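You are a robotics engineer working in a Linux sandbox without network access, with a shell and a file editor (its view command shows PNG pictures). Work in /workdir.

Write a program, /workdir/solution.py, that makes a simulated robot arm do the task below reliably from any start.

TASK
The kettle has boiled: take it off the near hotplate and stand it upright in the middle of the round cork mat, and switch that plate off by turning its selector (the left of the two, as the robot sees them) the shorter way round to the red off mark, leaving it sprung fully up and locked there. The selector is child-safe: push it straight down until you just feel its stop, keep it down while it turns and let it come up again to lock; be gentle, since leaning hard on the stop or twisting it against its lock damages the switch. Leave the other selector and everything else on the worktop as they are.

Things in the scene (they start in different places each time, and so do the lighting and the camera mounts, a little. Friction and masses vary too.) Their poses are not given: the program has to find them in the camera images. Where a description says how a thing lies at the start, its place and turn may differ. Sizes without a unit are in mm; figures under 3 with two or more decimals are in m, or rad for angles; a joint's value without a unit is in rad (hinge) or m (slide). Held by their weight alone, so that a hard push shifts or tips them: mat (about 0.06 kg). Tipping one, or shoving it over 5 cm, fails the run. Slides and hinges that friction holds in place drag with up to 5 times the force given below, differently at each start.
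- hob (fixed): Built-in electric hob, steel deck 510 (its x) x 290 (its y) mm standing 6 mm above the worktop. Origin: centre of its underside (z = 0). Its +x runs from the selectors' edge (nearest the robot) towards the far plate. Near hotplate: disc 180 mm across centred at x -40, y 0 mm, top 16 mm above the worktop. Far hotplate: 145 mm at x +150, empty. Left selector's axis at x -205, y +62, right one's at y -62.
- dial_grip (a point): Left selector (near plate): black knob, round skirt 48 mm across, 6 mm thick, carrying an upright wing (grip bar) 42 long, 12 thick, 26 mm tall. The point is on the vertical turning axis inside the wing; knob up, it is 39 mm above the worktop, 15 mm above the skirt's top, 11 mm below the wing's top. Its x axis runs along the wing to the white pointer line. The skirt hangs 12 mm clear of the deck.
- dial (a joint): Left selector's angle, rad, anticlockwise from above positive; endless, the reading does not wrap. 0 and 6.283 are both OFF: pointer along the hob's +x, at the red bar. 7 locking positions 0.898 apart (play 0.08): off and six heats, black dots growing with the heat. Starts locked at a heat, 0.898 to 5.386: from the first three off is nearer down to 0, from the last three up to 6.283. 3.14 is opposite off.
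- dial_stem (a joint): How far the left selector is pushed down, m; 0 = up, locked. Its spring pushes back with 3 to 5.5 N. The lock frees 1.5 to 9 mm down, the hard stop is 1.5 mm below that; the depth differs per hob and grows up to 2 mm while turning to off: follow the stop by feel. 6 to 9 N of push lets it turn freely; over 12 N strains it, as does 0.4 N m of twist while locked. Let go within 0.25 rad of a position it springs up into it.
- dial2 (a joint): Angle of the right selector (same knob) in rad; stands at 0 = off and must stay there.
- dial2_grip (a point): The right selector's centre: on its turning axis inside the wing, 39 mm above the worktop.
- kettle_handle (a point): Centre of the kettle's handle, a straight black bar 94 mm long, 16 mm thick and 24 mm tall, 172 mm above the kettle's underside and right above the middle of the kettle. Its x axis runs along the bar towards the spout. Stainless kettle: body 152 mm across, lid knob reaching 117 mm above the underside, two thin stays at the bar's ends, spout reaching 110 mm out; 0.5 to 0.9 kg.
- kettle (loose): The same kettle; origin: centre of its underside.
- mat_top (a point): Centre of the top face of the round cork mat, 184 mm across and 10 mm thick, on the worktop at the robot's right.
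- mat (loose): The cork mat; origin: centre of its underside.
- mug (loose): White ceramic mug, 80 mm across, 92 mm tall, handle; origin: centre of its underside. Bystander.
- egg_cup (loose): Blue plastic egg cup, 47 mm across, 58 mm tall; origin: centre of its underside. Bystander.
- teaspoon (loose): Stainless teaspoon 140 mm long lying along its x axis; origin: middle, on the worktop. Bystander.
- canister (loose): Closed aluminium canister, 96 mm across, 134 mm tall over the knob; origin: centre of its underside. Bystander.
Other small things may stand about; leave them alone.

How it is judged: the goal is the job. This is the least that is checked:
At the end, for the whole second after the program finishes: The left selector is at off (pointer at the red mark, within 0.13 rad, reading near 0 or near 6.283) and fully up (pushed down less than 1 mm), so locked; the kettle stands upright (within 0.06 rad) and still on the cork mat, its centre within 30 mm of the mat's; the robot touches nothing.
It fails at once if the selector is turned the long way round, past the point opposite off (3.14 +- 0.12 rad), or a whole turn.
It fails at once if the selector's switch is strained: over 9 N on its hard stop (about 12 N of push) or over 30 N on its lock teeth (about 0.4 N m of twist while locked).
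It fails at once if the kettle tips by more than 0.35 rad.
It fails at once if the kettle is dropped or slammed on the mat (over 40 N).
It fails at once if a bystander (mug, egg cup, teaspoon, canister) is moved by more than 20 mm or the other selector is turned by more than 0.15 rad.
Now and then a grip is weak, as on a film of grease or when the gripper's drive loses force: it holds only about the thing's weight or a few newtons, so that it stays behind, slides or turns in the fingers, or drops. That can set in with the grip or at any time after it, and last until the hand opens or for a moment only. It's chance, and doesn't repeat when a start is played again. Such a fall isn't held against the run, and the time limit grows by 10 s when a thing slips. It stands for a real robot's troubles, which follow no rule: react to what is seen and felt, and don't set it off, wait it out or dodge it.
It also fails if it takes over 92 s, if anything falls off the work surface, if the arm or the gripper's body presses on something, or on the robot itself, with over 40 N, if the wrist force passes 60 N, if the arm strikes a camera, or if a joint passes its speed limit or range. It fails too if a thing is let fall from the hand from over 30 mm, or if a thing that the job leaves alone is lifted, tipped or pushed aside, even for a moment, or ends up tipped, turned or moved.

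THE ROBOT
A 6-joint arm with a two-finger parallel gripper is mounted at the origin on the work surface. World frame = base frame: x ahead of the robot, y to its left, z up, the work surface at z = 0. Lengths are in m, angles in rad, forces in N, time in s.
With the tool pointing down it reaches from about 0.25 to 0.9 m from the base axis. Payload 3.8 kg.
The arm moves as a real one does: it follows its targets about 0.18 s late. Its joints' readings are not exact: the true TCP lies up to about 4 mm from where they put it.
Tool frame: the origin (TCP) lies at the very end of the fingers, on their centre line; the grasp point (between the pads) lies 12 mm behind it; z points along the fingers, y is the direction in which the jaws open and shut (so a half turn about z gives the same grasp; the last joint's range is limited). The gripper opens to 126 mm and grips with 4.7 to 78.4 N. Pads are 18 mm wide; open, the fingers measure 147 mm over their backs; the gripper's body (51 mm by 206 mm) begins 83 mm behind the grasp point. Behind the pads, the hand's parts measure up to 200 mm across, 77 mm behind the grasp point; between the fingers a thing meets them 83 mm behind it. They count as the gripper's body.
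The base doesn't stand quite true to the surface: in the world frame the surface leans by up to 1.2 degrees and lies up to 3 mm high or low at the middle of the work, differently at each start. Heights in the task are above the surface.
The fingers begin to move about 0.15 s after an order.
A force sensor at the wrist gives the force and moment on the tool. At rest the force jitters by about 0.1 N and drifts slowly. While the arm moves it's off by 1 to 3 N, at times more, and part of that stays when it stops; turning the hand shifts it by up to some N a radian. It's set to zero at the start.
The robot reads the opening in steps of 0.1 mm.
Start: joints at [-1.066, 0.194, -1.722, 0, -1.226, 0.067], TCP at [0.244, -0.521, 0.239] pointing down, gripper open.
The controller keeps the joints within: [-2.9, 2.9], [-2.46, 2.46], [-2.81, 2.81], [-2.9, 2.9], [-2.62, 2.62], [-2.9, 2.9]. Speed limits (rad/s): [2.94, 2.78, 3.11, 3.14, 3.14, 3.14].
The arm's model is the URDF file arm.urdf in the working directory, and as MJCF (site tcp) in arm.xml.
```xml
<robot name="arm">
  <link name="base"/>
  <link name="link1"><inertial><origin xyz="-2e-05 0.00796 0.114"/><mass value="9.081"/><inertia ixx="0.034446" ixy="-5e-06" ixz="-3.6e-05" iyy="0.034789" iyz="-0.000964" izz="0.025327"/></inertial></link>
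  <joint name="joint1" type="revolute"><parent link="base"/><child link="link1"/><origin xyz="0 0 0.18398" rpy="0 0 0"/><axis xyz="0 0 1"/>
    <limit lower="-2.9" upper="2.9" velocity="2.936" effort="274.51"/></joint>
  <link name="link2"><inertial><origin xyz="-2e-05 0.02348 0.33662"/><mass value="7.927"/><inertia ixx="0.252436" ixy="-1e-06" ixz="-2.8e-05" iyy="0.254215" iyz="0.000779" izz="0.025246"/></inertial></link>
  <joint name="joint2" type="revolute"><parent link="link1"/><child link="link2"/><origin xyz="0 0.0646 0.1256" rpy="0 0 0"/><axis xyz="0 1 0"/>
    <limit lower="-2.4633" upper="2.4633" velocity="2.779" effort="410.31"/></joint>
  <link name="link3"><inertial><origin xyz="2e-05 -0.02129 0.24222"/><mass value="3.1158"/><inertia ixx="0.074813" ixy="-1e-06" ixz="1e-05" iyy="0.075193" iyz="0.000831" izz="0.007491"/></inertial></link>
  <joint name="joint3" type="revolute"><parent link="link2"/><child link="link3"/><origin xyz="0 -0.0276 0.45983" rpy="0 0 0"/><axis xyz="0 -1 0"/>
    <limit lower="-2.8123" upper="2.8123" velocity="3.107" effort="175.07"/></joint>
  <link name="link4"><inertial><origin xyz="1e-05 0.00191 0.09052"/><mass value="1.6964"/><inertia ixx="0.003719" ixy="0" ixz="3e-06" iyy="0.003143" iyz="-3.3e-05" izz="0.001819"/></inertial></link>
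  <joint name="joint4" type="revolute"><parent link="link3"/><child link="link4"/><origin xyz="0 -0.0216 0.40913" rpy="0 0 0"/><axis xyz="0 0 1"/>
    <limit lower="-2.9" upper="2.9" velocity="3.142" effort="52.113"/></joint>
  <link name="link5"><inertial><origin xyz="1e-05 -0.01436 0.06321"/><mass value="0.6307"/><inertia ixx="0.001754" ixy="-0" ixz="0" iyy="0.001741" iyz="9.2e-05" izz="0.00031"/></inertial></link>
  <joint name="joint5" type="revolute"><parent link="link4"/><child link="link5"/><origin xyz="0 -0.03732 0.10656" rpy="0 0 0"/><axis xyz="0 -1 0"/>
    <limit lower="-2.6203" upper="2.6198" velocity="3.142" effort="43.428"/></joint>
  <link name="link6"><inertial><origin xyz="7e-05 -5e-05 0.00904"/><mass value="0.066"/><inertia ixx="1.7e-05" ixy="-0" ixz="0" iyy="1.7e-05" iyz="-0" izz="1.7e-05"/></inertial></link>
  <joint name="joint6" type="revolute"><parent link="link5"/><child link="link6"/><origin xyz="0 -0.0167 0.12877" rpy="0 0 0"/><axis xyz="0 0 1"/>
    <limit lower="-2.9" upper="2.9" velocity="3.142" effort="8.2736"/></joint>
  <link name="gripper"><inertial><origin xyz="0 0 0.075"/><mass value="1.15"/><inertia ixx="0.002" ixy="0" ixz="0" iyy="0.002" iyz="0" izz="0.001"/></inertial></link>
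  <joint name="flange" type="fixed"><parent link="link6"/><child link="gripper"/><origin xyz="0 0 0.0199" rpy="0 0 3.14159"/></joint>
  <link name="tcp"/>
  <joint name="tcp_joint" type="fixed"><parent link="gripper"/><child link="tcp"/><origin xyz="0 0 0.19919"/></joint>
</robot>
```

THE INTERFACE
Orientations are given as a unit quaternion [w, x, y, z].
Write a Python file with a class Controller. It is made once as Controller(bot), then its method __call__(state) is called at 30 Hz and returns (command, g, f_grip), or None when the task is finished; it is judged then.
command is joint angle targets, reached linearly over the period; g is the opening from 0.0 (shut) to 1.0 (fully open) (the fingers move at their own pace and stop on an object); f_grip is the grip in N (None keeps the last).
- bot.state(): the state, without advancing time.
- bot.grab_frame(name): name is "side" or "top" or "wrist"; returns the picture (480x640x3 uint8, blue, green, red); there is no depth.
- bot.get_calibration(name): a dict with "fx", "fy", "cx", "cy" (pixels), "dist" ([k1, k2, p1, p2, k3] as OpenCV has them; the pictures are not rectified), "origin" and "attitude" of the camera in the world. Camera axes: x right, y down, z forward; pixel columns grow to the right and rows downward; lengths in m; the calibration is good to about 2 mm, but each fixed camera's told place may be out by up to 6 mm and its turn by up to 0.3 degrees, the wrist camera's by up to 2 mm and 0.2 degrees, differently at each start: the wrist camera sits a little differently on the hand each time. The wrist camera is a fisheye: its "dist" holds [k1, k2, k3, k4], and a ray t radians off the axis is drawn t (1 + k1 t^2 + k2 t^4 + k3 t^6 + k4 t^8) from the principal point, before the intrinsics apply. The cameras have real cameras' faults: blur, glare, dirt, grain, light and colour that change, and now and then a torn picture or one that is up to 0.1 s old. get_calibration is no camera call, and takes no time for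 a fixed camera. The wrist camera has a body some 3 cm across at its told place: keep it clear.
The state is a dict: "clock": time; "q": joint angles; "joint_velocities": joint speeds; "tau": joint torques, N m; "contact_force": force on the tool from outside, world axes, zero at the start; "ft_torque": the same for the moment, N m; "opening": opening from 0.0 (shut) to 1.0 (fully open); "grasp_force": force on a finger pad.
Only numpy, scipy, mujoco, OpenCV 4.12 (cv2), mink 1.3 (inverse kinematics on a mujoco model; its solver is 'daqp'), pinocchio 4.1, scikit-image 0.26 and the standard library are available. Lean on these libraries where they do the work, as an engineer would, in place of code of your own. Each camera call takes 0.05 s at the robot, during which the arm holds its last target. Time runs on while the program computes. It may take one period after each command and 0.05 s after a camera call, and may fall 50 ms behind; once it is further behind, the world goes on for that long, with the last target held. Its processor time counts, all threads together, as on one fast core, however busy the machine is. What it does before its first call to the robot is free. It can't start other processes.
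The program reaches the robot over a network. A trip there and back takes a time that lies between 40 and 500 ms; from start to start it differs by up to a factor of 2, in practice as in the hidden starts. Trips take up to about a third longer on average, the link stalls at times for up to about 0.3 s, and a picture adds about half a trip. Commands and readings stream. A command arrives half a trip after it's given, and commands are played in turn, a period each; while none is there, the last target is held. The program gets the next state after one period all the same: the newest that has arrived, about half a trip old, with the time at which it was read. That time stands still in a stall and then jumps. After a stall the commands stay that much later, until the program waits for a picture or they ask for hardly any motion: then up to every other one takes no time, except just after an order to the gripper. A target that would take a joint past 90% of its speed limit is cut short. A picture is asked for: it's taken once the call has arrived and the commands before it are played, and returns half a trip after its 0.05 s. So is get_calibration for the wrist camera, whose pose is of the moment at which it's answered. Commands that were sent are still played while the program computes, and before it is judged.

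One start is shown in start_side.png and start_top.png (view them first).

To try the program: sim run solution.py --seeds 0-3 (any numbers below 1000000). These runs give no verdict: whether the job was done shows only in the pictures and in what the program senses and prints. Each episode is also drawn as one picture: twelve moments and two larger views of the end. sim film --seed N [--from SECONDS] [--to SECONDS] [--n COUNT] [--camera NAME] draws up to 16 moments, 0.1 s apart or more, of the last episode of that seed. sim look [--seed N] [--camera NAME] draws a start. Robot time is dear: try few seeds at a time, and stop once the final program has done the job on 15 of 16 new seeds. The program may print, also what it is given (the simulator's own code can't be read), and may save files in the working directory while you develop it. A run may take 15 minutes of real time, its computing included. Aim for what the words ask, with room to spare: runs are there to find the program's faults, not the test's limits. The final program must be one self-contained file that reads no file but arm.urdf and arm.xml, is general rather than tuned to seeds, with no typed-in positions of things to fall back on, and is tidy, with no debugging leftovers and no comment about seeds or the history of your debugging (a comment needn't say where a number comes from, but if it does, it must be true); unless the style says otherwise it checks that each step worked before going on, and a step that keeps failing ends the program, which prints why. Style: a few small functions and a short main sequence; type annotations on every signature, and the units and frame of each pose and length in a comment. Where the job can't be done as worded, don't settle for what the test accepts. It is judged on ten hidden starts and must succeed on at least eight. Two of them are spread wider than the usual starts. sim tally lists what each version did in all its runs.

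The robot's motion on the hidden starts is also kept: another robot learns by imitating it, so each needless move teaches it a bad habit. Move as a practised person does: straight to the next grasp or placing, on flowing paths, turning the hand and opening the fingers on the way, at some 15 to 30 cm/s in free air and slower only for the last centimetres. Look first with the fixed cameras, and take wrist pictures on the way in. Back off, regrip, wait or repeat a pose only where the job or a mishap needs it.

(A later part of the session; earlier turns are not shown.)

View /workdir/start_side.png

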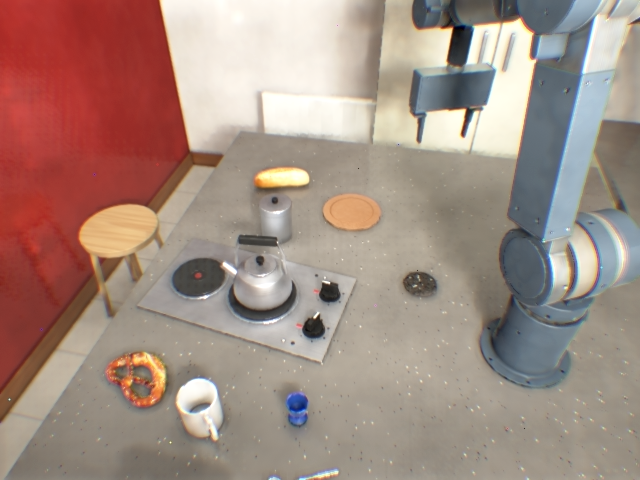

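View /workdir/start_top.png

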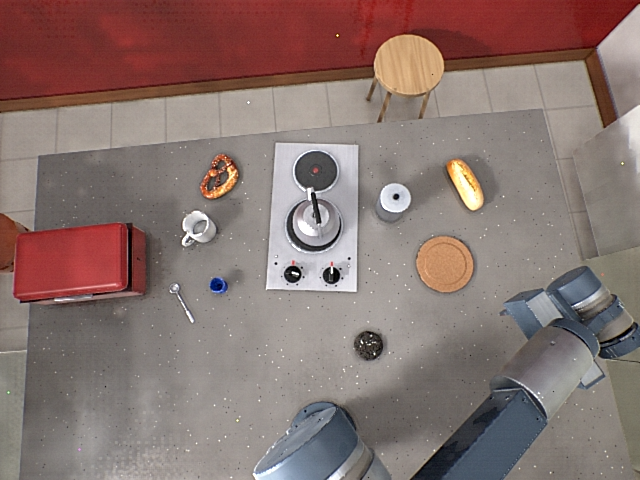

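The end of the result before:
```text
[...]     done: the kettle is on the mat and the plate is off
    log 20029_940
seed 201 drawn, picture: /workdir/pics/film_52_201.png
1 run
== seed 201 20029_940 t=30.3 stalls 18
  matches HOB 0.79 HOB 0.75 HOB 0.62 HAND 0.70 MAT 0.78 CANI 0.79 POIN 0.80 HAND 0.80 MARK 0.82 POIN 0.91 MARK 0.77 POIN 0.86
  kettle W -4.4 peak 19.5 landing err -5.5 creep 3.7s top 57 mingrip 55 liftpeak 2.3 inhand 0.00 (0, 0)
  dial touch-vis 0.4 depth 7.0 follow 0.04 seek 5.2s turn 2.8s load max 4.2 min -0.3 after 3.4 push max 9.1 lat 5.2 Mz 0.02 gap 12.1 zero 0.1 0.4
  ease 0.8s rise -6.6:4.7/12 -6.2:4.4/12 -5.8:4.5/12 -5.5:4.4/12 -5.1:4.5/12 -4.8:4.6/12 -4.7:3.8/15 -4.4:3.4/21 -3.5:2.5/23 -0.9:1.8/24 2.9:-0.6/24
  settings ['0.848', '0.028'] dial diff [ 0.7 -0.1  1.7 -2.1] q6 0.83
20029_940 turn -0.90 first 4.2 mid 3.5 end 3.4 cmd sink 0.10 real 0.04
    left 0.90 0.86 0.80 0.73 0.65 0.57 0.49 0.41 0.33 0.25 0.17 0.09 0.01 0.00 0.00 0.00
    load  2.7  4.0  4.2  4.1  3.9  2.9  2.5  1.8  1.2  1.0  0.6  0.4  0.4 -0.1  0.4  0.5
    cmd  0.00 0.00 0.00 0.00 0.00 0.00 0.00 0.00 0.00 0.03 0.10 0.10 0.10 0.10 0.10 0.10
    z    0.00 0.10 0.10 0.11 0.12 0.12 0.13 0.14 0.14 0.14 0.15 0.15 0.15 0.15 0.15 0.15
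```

```bash
cd /workdir && sim run solution.py --seeds 300-307 2>&1 | tee f2.txt
```

```text
seed 300: ran (31.31 s, 0.44 s of it while the program computed)
  peaks (forces smoothed over 0.04 s; joint_speed as a share of its limit): {'wrist_N': 14.94, 'joint_speed': 0.32}
  printed:
    the selector is up, +0.02 rad from off; the hardest push was 9.7 N
    done: the kettle is on the mat and the plate is off
seed 301: ran (30.81 s, 0.47 s of it while the program computed)
  peaks (forces smoothed over 0.04 s; joint_speed as a share of its limit): {'wrist_N': 14.77, 'joint_speed': 0.25}
  printed:
    the selector is up, +0.01 rad from off; the hardest push was 8.5 N
    done: the kettle is on the mat and the plate is off
seed 302: ran (32.24 s, 0.41 s of it while the program computed)
  peaks (forces smoothed over 0.04 s; joint_speed as a share of its limit): {'wrist_N': 17.11, 'joint_speed': 0.19}
  printed:
    the selector is up, +0.04 rad from off; the hardest push was 9.4 N
    done: the kettle is on the mat and the plate is off
seed 303: ran (31.87 s, 0.49 s of it while the program computed)
  peaks (forces smoothed over 0.04 s; joint_speed as a share of its limit): {'wrist_N': 16.23, 'joint_speed': 0.28}
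  printed:
    the selector is up, -0.03 rad from off; the hardest push was 9.5 N
    done: the kettle is on the mat and the plate is off
seed 304: ran (33.32 s, 0.78 s of it while the program computed)
  peaks (forces smoothed over 0.04 s; joint_speed as a share of its limit): {'wrist_N': 14.49, 'joint_speed': 0.41}
  printed:
    the kettle slipped in the jaws
    the selector is up, +0.04 rad from off; the hardest push was 9.1 N
    done: the kettle is on the mat and the plate is off
seed 305: ran (31.8 s, 0.44 s of it while the program computed)
  peaks (forces smoothed over 0.04 s; joint_speed as a share of its limit): {'wrist_N': 10.01, 'joint_speed': 0.25}
  printed:
    the selector is up, +0.04 rad from off; the hardest push was 8.0 N
    done: the kettle is on the mat and the plate is off
seed 306: ran (31.06 s, 0.44 s of it while the program computed)
  peaks (forces smoothed over 0.04 s; joint_speed as a share of its limit): {'wrist_N': 10.45, 'joint_speed': 0.34}
  printed:
    the selector is up, +0.03 rad from off; the hardest push was 9.1 N
    done: the kettle is on the mat and the plate is off
seed 307: ran (28.98 s, 0.46 s of it while the program computed)
  peaks (forces smoothed over 0.04 s; joint_speed as a share of its limit): {'wrist_N': 11.4, 'joint_speed': 0.19}
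  printed:
    the selector is up, +0.04 rad from off; the hardest push was 8.2 N
    done: the kettle is on the mat and the plate is off
seed 300 drawn, picture: /workdir/pics/film_60_300.png
seed 301 drawn, picture: /workdir/pics/film_60_301.png
seed 302 drawn, picture: /workdir/pics/film_60_302.png
seed 303 drawn, picture: /workdir/pics/film_60_303.png
seed 304 drawn, picture: /workdir/pics/film_60_304.png
seed 305 drawn, picture: /workdir/pics/film_60_305.png
seed 306 drawn, picture: /workdir/pics/film_60_306.png
seed 307 drawn, picture: /workdir/pics/film_60_307.png
8 run
```

```bash
cd /workdir && cat > mont.py <<'E'
import sys,cv2,numpy as np
ims=[]
for f in sys.argv[2:]:
    im=cv2.imread(f); b=im[675:]; w=b[20:290,130:600]; t=b[90:360,700:1130]
    x=np.hstack([w,t]).copy(); cv2.putText(x,f.split('_')[-1][:-4],(5,25),0,0.9,(0,255,255),2); ims.append(x)
cv2.imwrite(sys.argv[1],np.vstack([np.hstack(ims[i:i+2]) for i in range(0,len(ims),2)]))
E
python mont.py m1.png pics/film_60_30?.png
```

View /workdir/m1.png

View /workdir/pics/film_60_304.png

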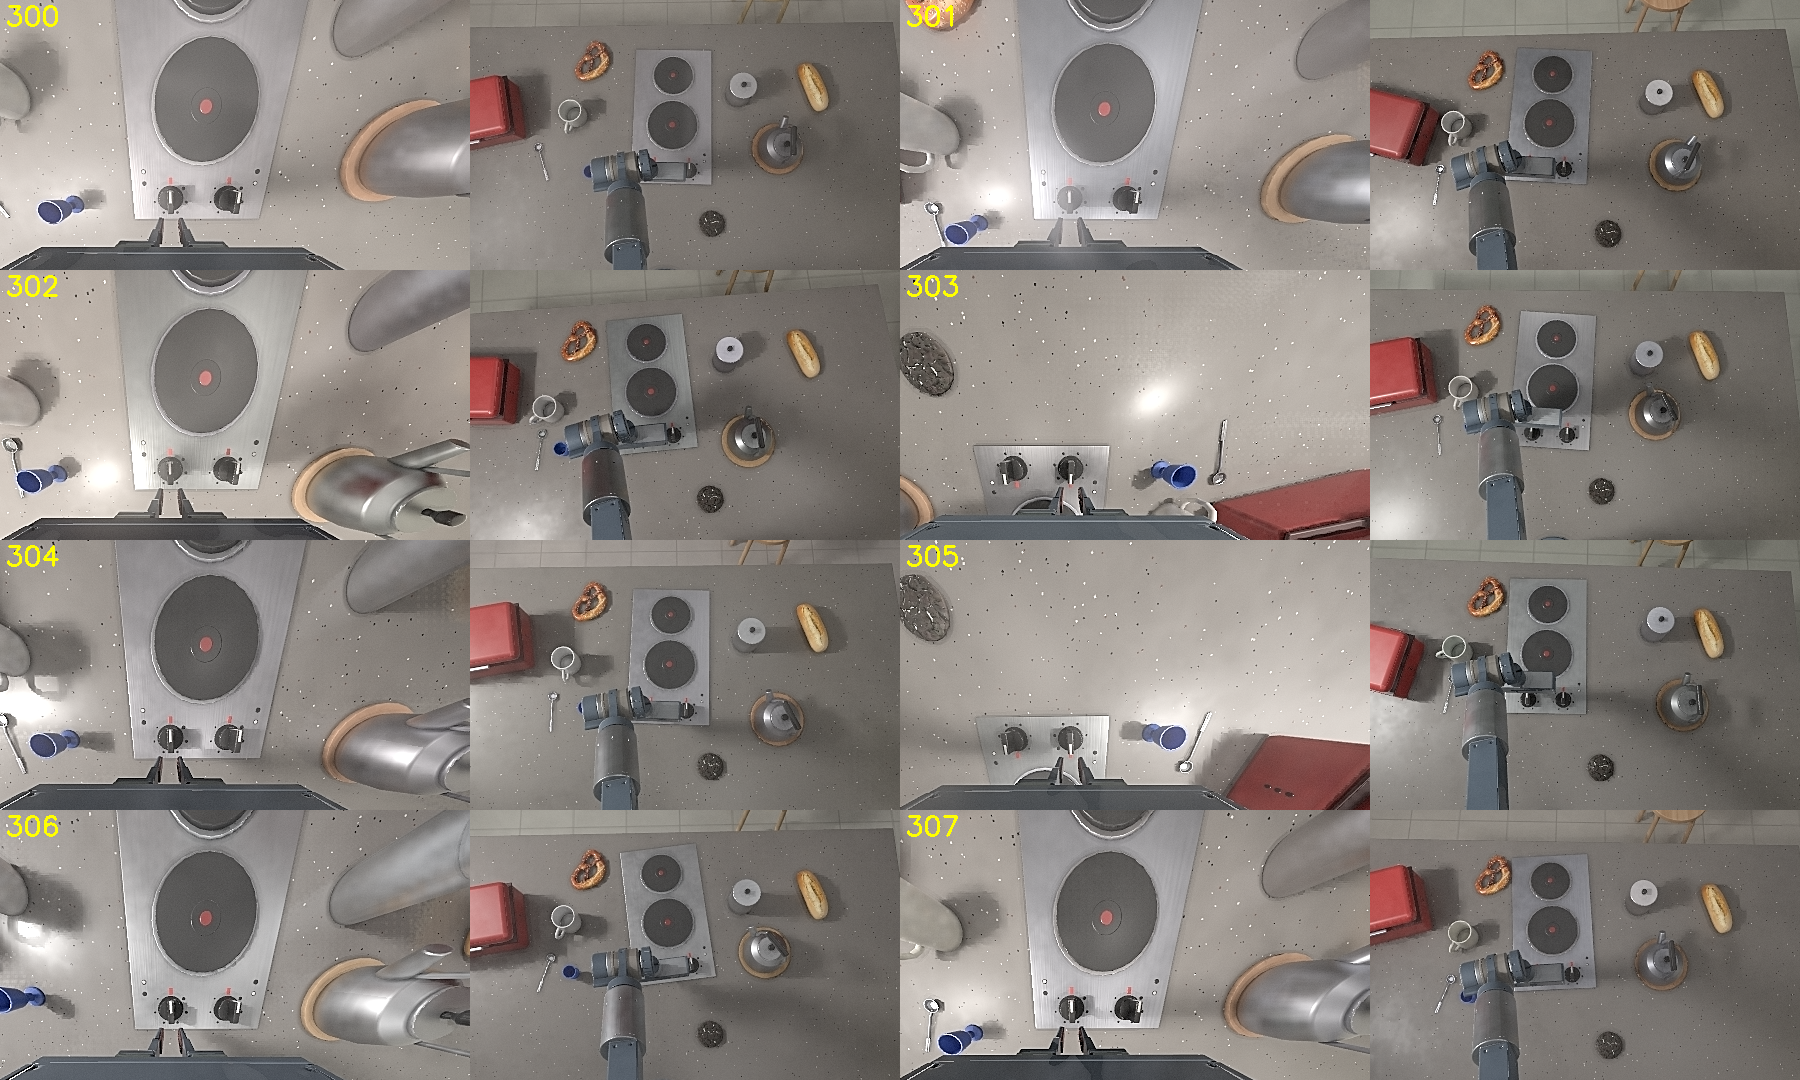

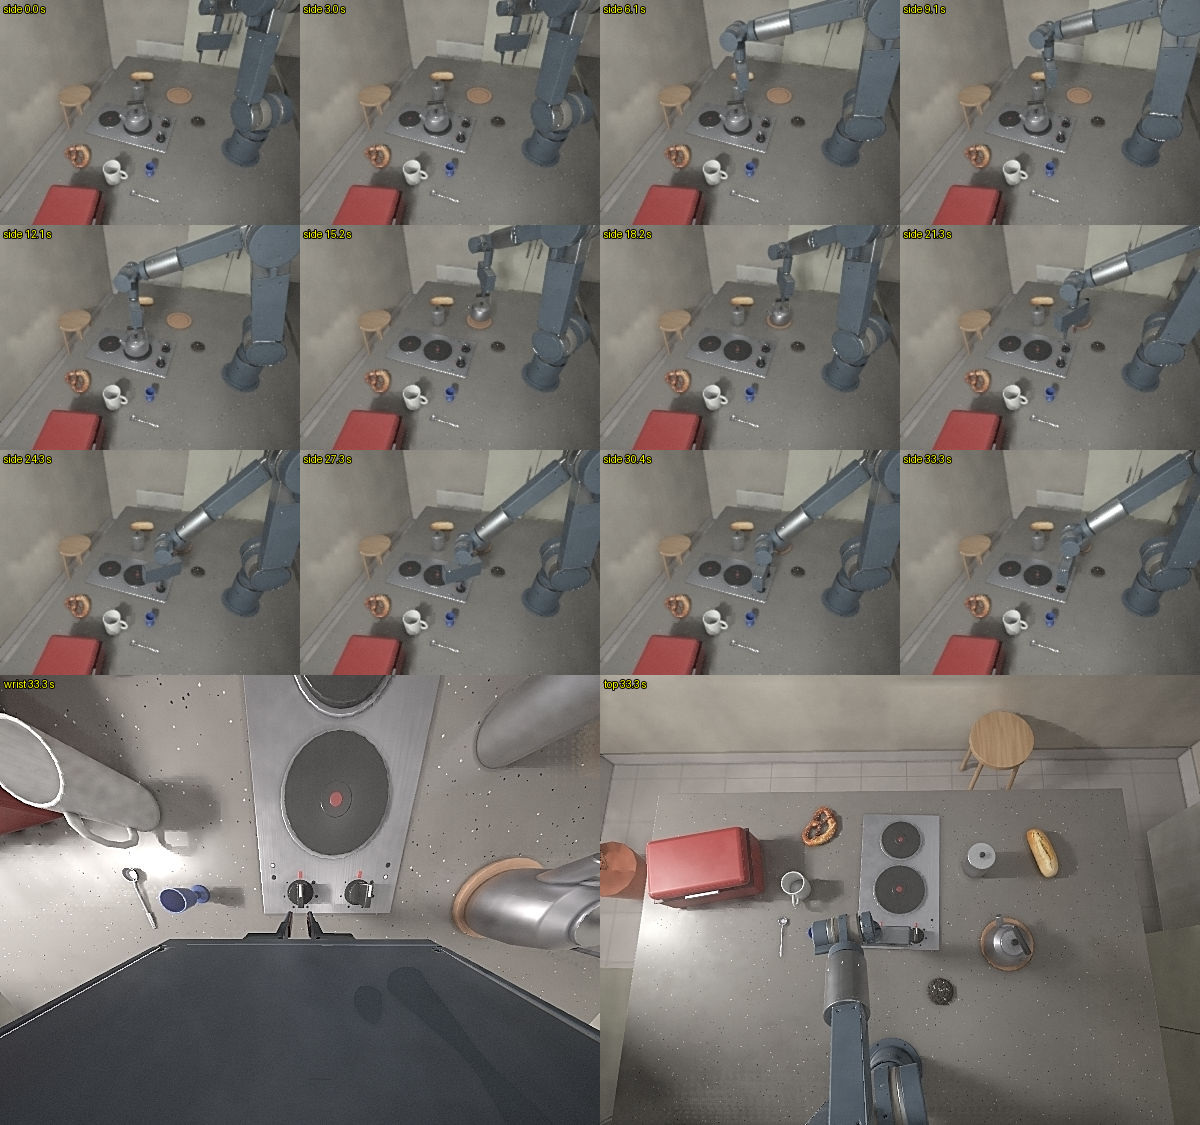

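```bash
cd /workdir && sim run solution.py --seeds 308-315 2>&1 | tee f3.txt; python mont.py m2.png $(grep -o '/workdir/pics/[a-z_0-9]*.png' f3.txt)
```

View /workdir/m2.png

```bash
cd /workdir && sim tally; awk 'length>120' solution.py | wc -l; grep -n -i 'seed\|debug' solution.py
```

```text
seed 308: ran (32.17 s, 0.4 s of it while the program computed)
  peaks (forces smoothed over 0.04 s; joint_speed as a share of its limit): {'wrist_N': 16.43, 'joint_speed': 0.26}
  printed:
    the selector is up, -0.03 rad from off; the hardest push was 8.9 N
    done: the kettle is on the mat and the plate is off
seed 309: ran (32.38 s, 0.78 s of it while the program computed)
  peaks (forces smoothed over 0.04 s; joint_speed as a share of its limit): {'wrist_N': 12.36, 'joint_speed': 0.49}
  printed:
    the selector is up, +0.03 rad from off; the hardest push was 8.6 N
    done: the kettle is on the mat and the plate is off
seed 310: ran (28.45 s, 0.47 s of it while the program computed)
  peaks (forces smoothed over 0.04 s; joint_speed as a share of its limit): {'wrist_N': 12.09, 'joint_speed': 0.19}
  printed:
    the selector is up, -0.04 rad from off; the hardest push was 8.4 N
    done: the kettle is on the mat and the plate is off
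seed 311: ran (35.43 s, 0.45 s of it while the program computed)
  peaks (forces smoothed over 0.04 s; joint_speed as a share of its limit): {'wrist_N': 13.43, 'joint_speed': 0.28}
  printed:
    the kettle slipped in the jaws
    the selector is up, -0.04 rad from off; the hardest push was 7.9 N
    done: the kettle is on the mat and the plate is off
seed 312: ran (30.21 s, 0.42 s of it while the program computed)
  peaks (forces smoothed over 0.04 s; joint_speed as a share of its limit): {'wrist_N': 23.7, 'joint_speed': 0.25}
  printed:
    the selector is up, -0.03 rad from off; the hardest push was 9.4 N
    done: the kettle is on the mat and the plate is off
seed 313: ran (32.2 s, 0.43 s of it while the program computed)
  peaks (forces smoothed over 0.04 s; joint_speed as a share of its limit): {'wrist_N': 20.23, 'joint_speed': 0.28}
  printed:
    the selector is up, -0.04 rad from off; the hardest push was 7.9 N
    done: the kettle is on the mat and the plate is off
seed 314: ran (30.67 s, 0.43 s of it while the program computed)
  peaks (forces smoothed over 0.04 s; joint_speed as a share of its limit): {'wrist_N': 25.27, 'joint_speed': 0.2}
  printed:
    the selector is up, +0.04 rad from off; the hardest push was 9.4 N
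    done: the kettle is on the mat and the plate is off
seed 315: ran (33.37 s, 0.42 s of it while the program computed)
  peaks (forces smoothed over 0.04 s; joint_speed as a share of its limit): {'wrist_N': 16.37, 'joint_speed': 0.38}
  printed:
    the selector is up, +0.03 rad from off; the hardest push was 9.1 N
    done: the kettle is on the mat and the plate is off
seed 308 drawn, picture: /workdir/pics/film_68_308.png
seed 309 drawn, picture: /workdir/pics/film_68_309.png
seed 310 drawn, picture: /workdir/pics/film_68_310.png
seed 311 drawn, picture: /workdir/pics/film_68_311.png
seed 312 drawn, picture: /workdir/pics/film_68_312.png
seed 313 drawn, picture: /workdir/pics/film_68_313.png
seed 314 drawn, picture: /workdir/pics/film_68_314.png
seed 315 drawn, picture: /workdir/pics/film_68_315.png
8 run
```

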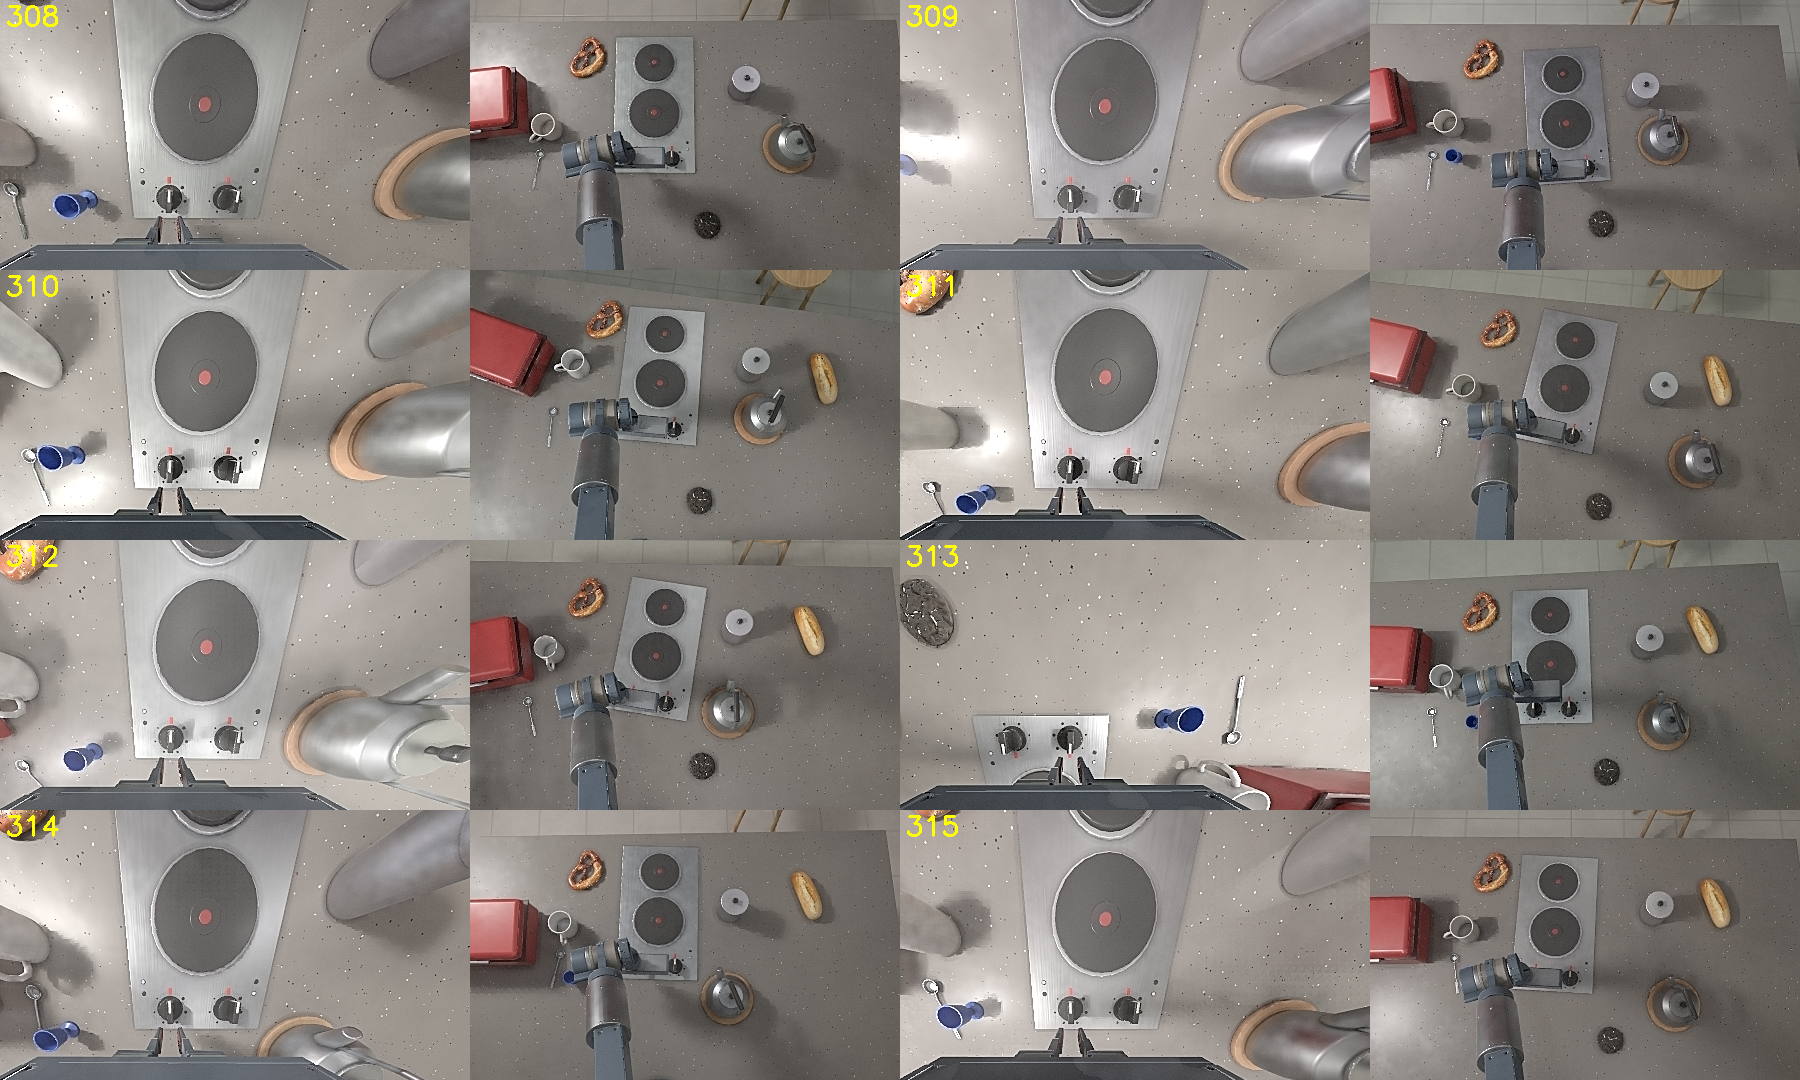

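```text
versions 1-3: 16 runs
version 4, dev.py: 2 runs, on seeds 1,12; peak wrist force 17 N, highest fall 0 mm, largest shift of a thing to be left alone 0 mm
version 5, dev.py: 4 runs, on seeds 0,9,11,13; peak wrist force 20 N, highest fall 0 mm, largest shift of a thing to be left alone 0 mm
version 6, dev.py: 3 runs, on seeds 0,2,6; peak wrist force 15 N, highest fall 0 mm, largest shift of a thing to be left alone 0 mm
version 7, dev.py: 4 runs, on seeds 3-5,7; peak wrist force 18 N, highest fall 0 mm, largest shift of a thing to be left alone 0 mm
version 8, dev.py: 2 runs, on seeds 8,10; peak wrist force 14 N, highest fall 118 mm, largest shift of a thing to be left alone 0 mm
version 9, dev2.py: 2 runs, on seeds 14-15; peak wrist force 10 N, highest fall 61 mm, largest shift of a thing to be left alone 0 mm
version 10, dev2.py: 3 runs, on seeds 14-16; peak wrist force 17 N, highest fall 38 mm, largest shift of a thing to be left alone 0 mm
version 11, dev.py: 6 runs, on seeds 100-105; peak wrist force 19 N, highest fall 0 mm, largest shift of a thing to be left alone 0 mm
version 12, dev.py: 5 runs, on seeds 101,103,105-106,201; peak wrist force 18 N, highest fall 0 mm, largest shift of a thing to be left alone 0 mm
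version 13, solution.py: 4 runs, on seeds 200-203; peak wrist force 18 N, highest fall 0 mm, largest shift of a thing to be left alone 0 mm
version 14, dev.py: 1 runs, on seeds 201; peak wrist force 16 N, highest fall 0 mm, largest shift of a thing to be left alone 0 mm
version 15, solution.py as it stands: 16 runs, on seeds 300-315; peak wrist force 25 N, highest fall 0 mm, largest shift of a thing to be left alone 0 mm
0
```

```bash
cd /workdir && python - <<'E'
import cv2,numpy as np,re
pos={300:(778,148),301:(1675,165),302:(749,441),303:(1654,413),304:(777,717),305:(1682,705),306:(764,952),307:(1661,964)}
pos2={308:(790,147),309:(1663,139),310:(760,418),311:(1695,462),312:(727,712),313:(1664,724),314:(726,1000),315:(1673,1005)}
t=[]
for f,p in (('m1.png',pos),('m2.png',pos2)):
    im=cv2.imread(f)
    for s,(x,y) in p.items():
        c=cv2.resize(im[y-40:y+40,x-40:x+40],None,fx=4,fy=4,interpolation=cv2.INTER_CUBIC); cv2.putText(c,str(s),(5,25),0,0.9,(0,255,255),2); t.append(c)
cv2.imwrite('m3.png',np.vstack([np.hstack(t[i:i+4]) for i in range(0,16,4)]))
E
sim film --seed 310 --from 6 --to 15 --n 12 --camera wrist; sim film --seed 314 --from 9 --to 30 --n 16 --camera top
```

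View /workdir/m3.png

```text
picture: /workdir/pics/part_0_310.png
picture: /workdir/pics/part_1_314.png
```

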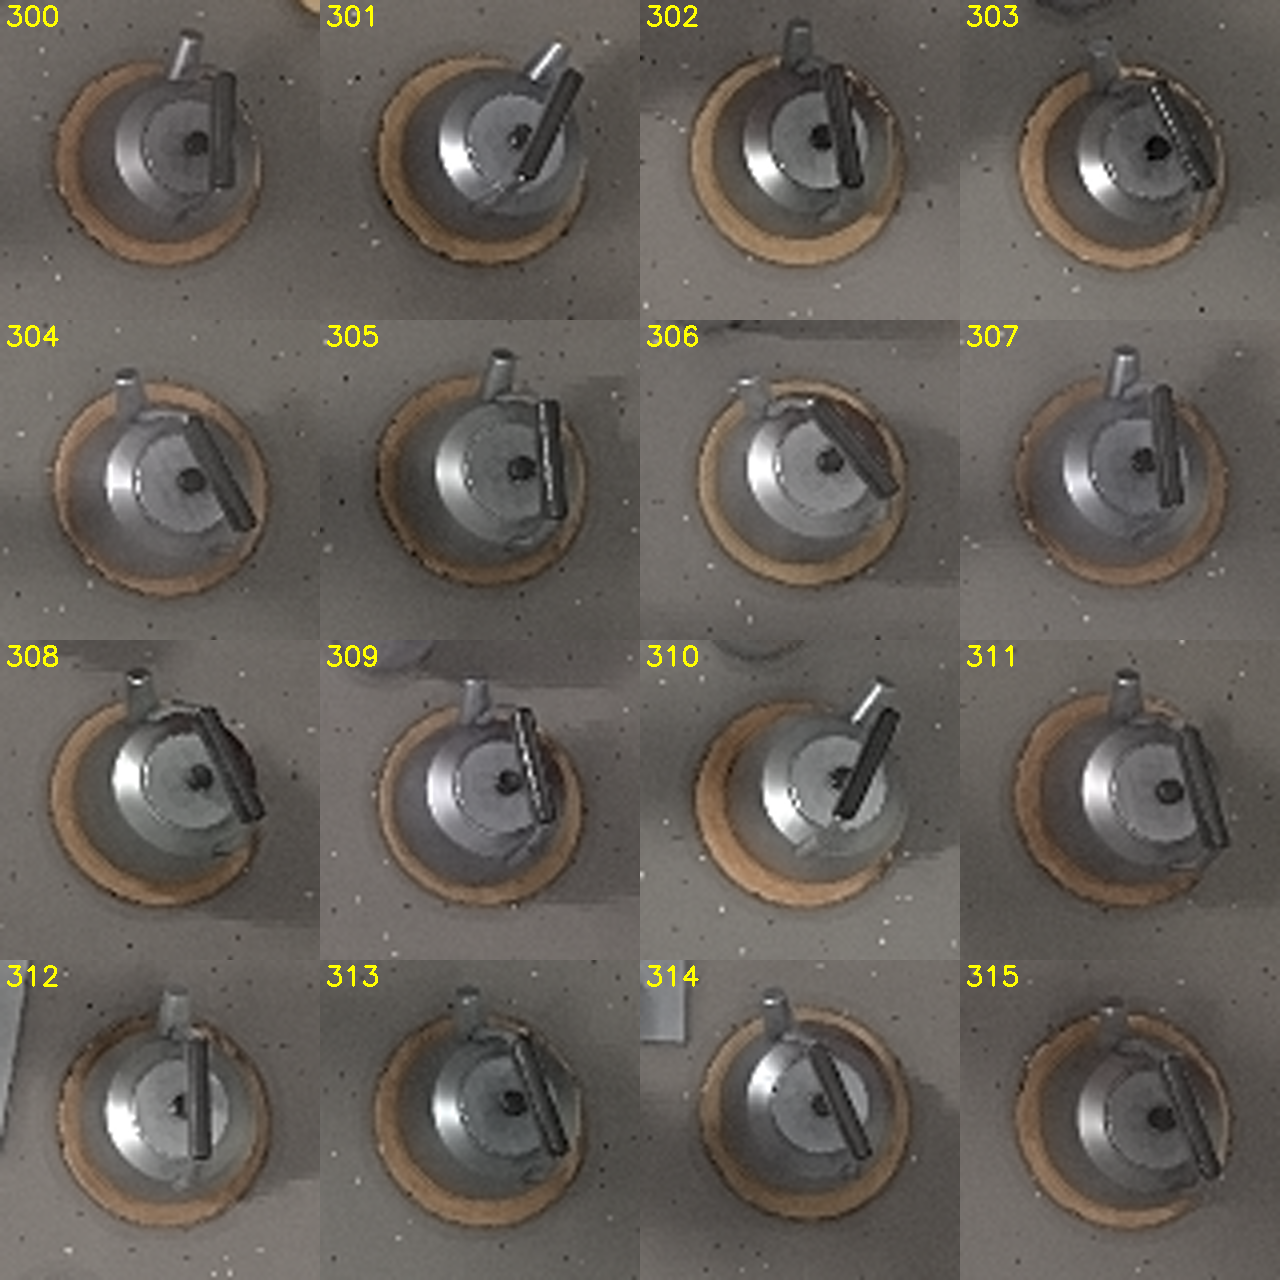

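View /workdir/pics/part_1_314.png

```bash
cd /workdir && sim film --seed 311 --from 6 --to 19 --n 16 --camera side
```

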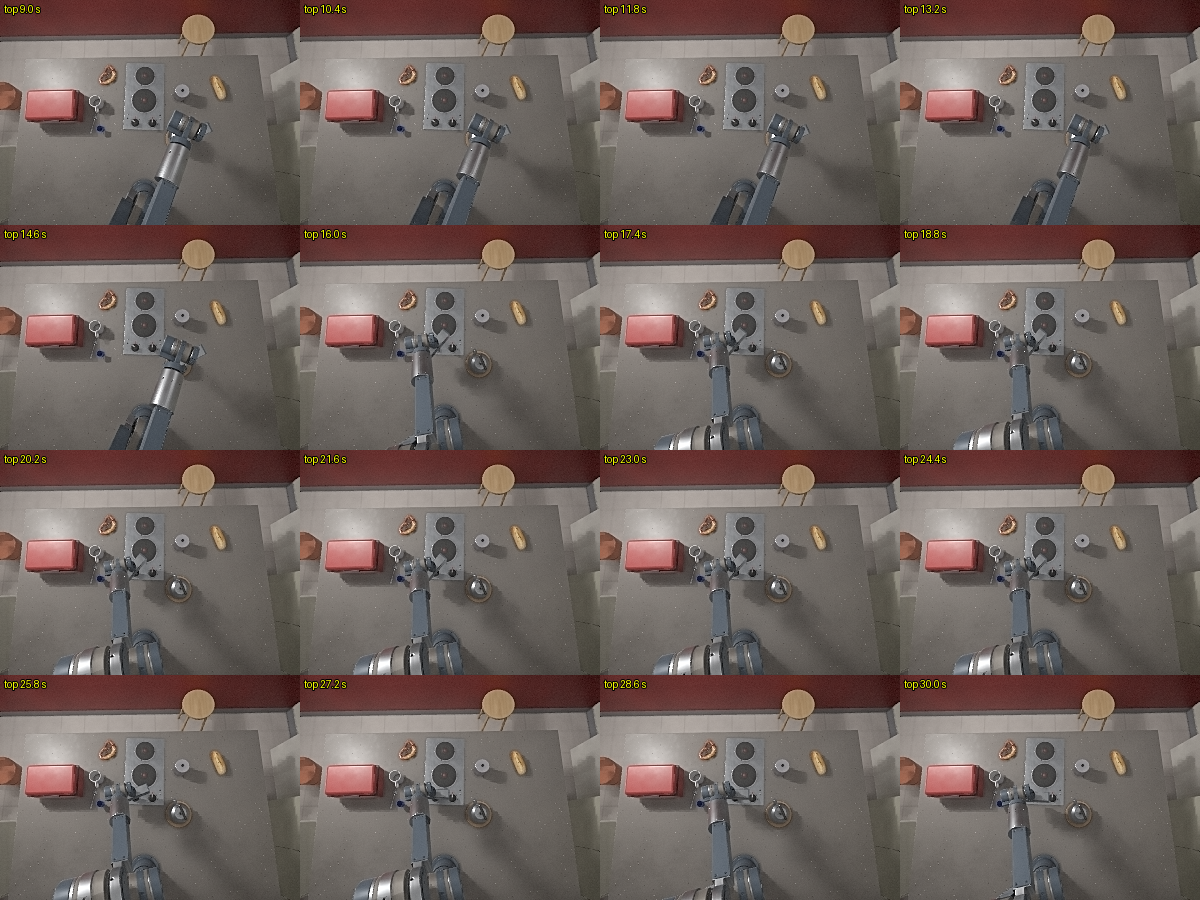

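```text
picture: /workdir/pics/part_2_311.png
```

View /workdir/pics/part_2_311.png

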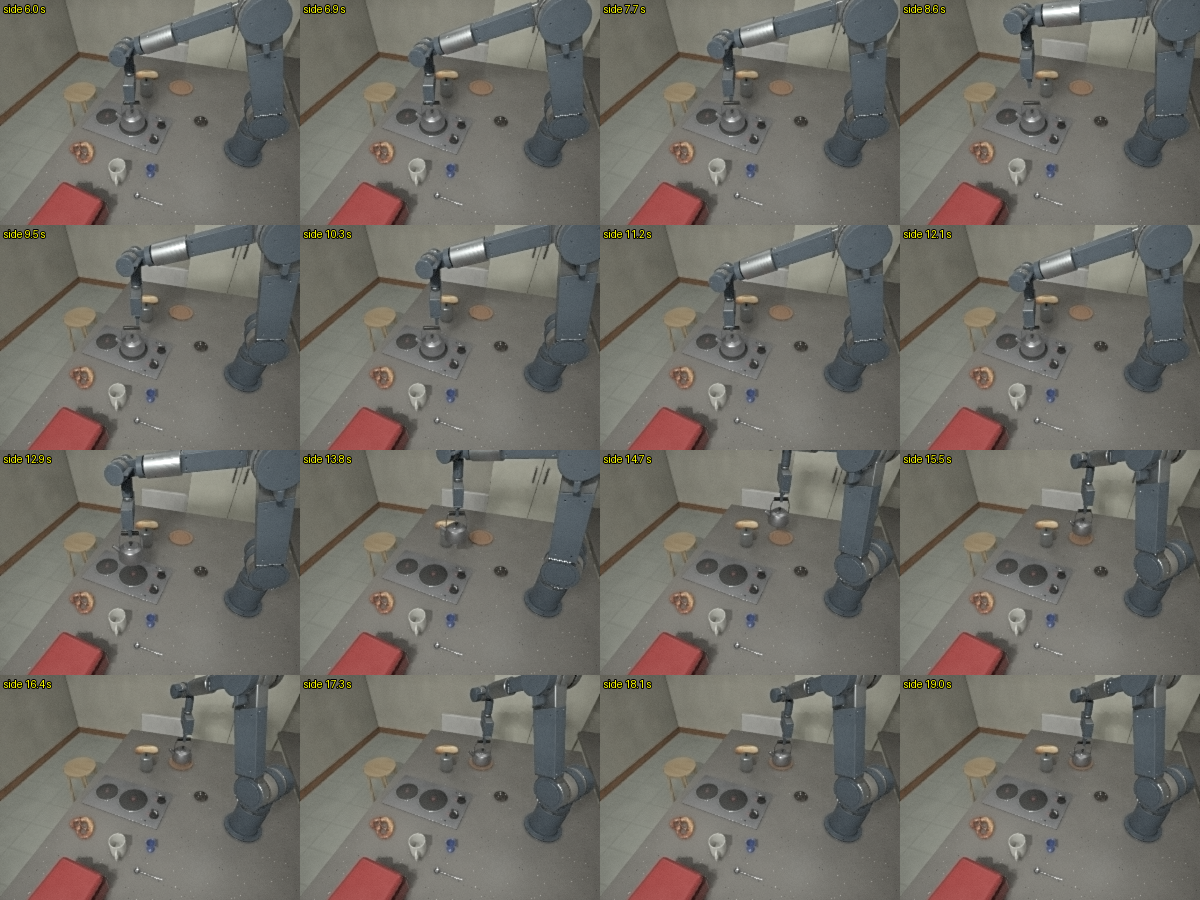

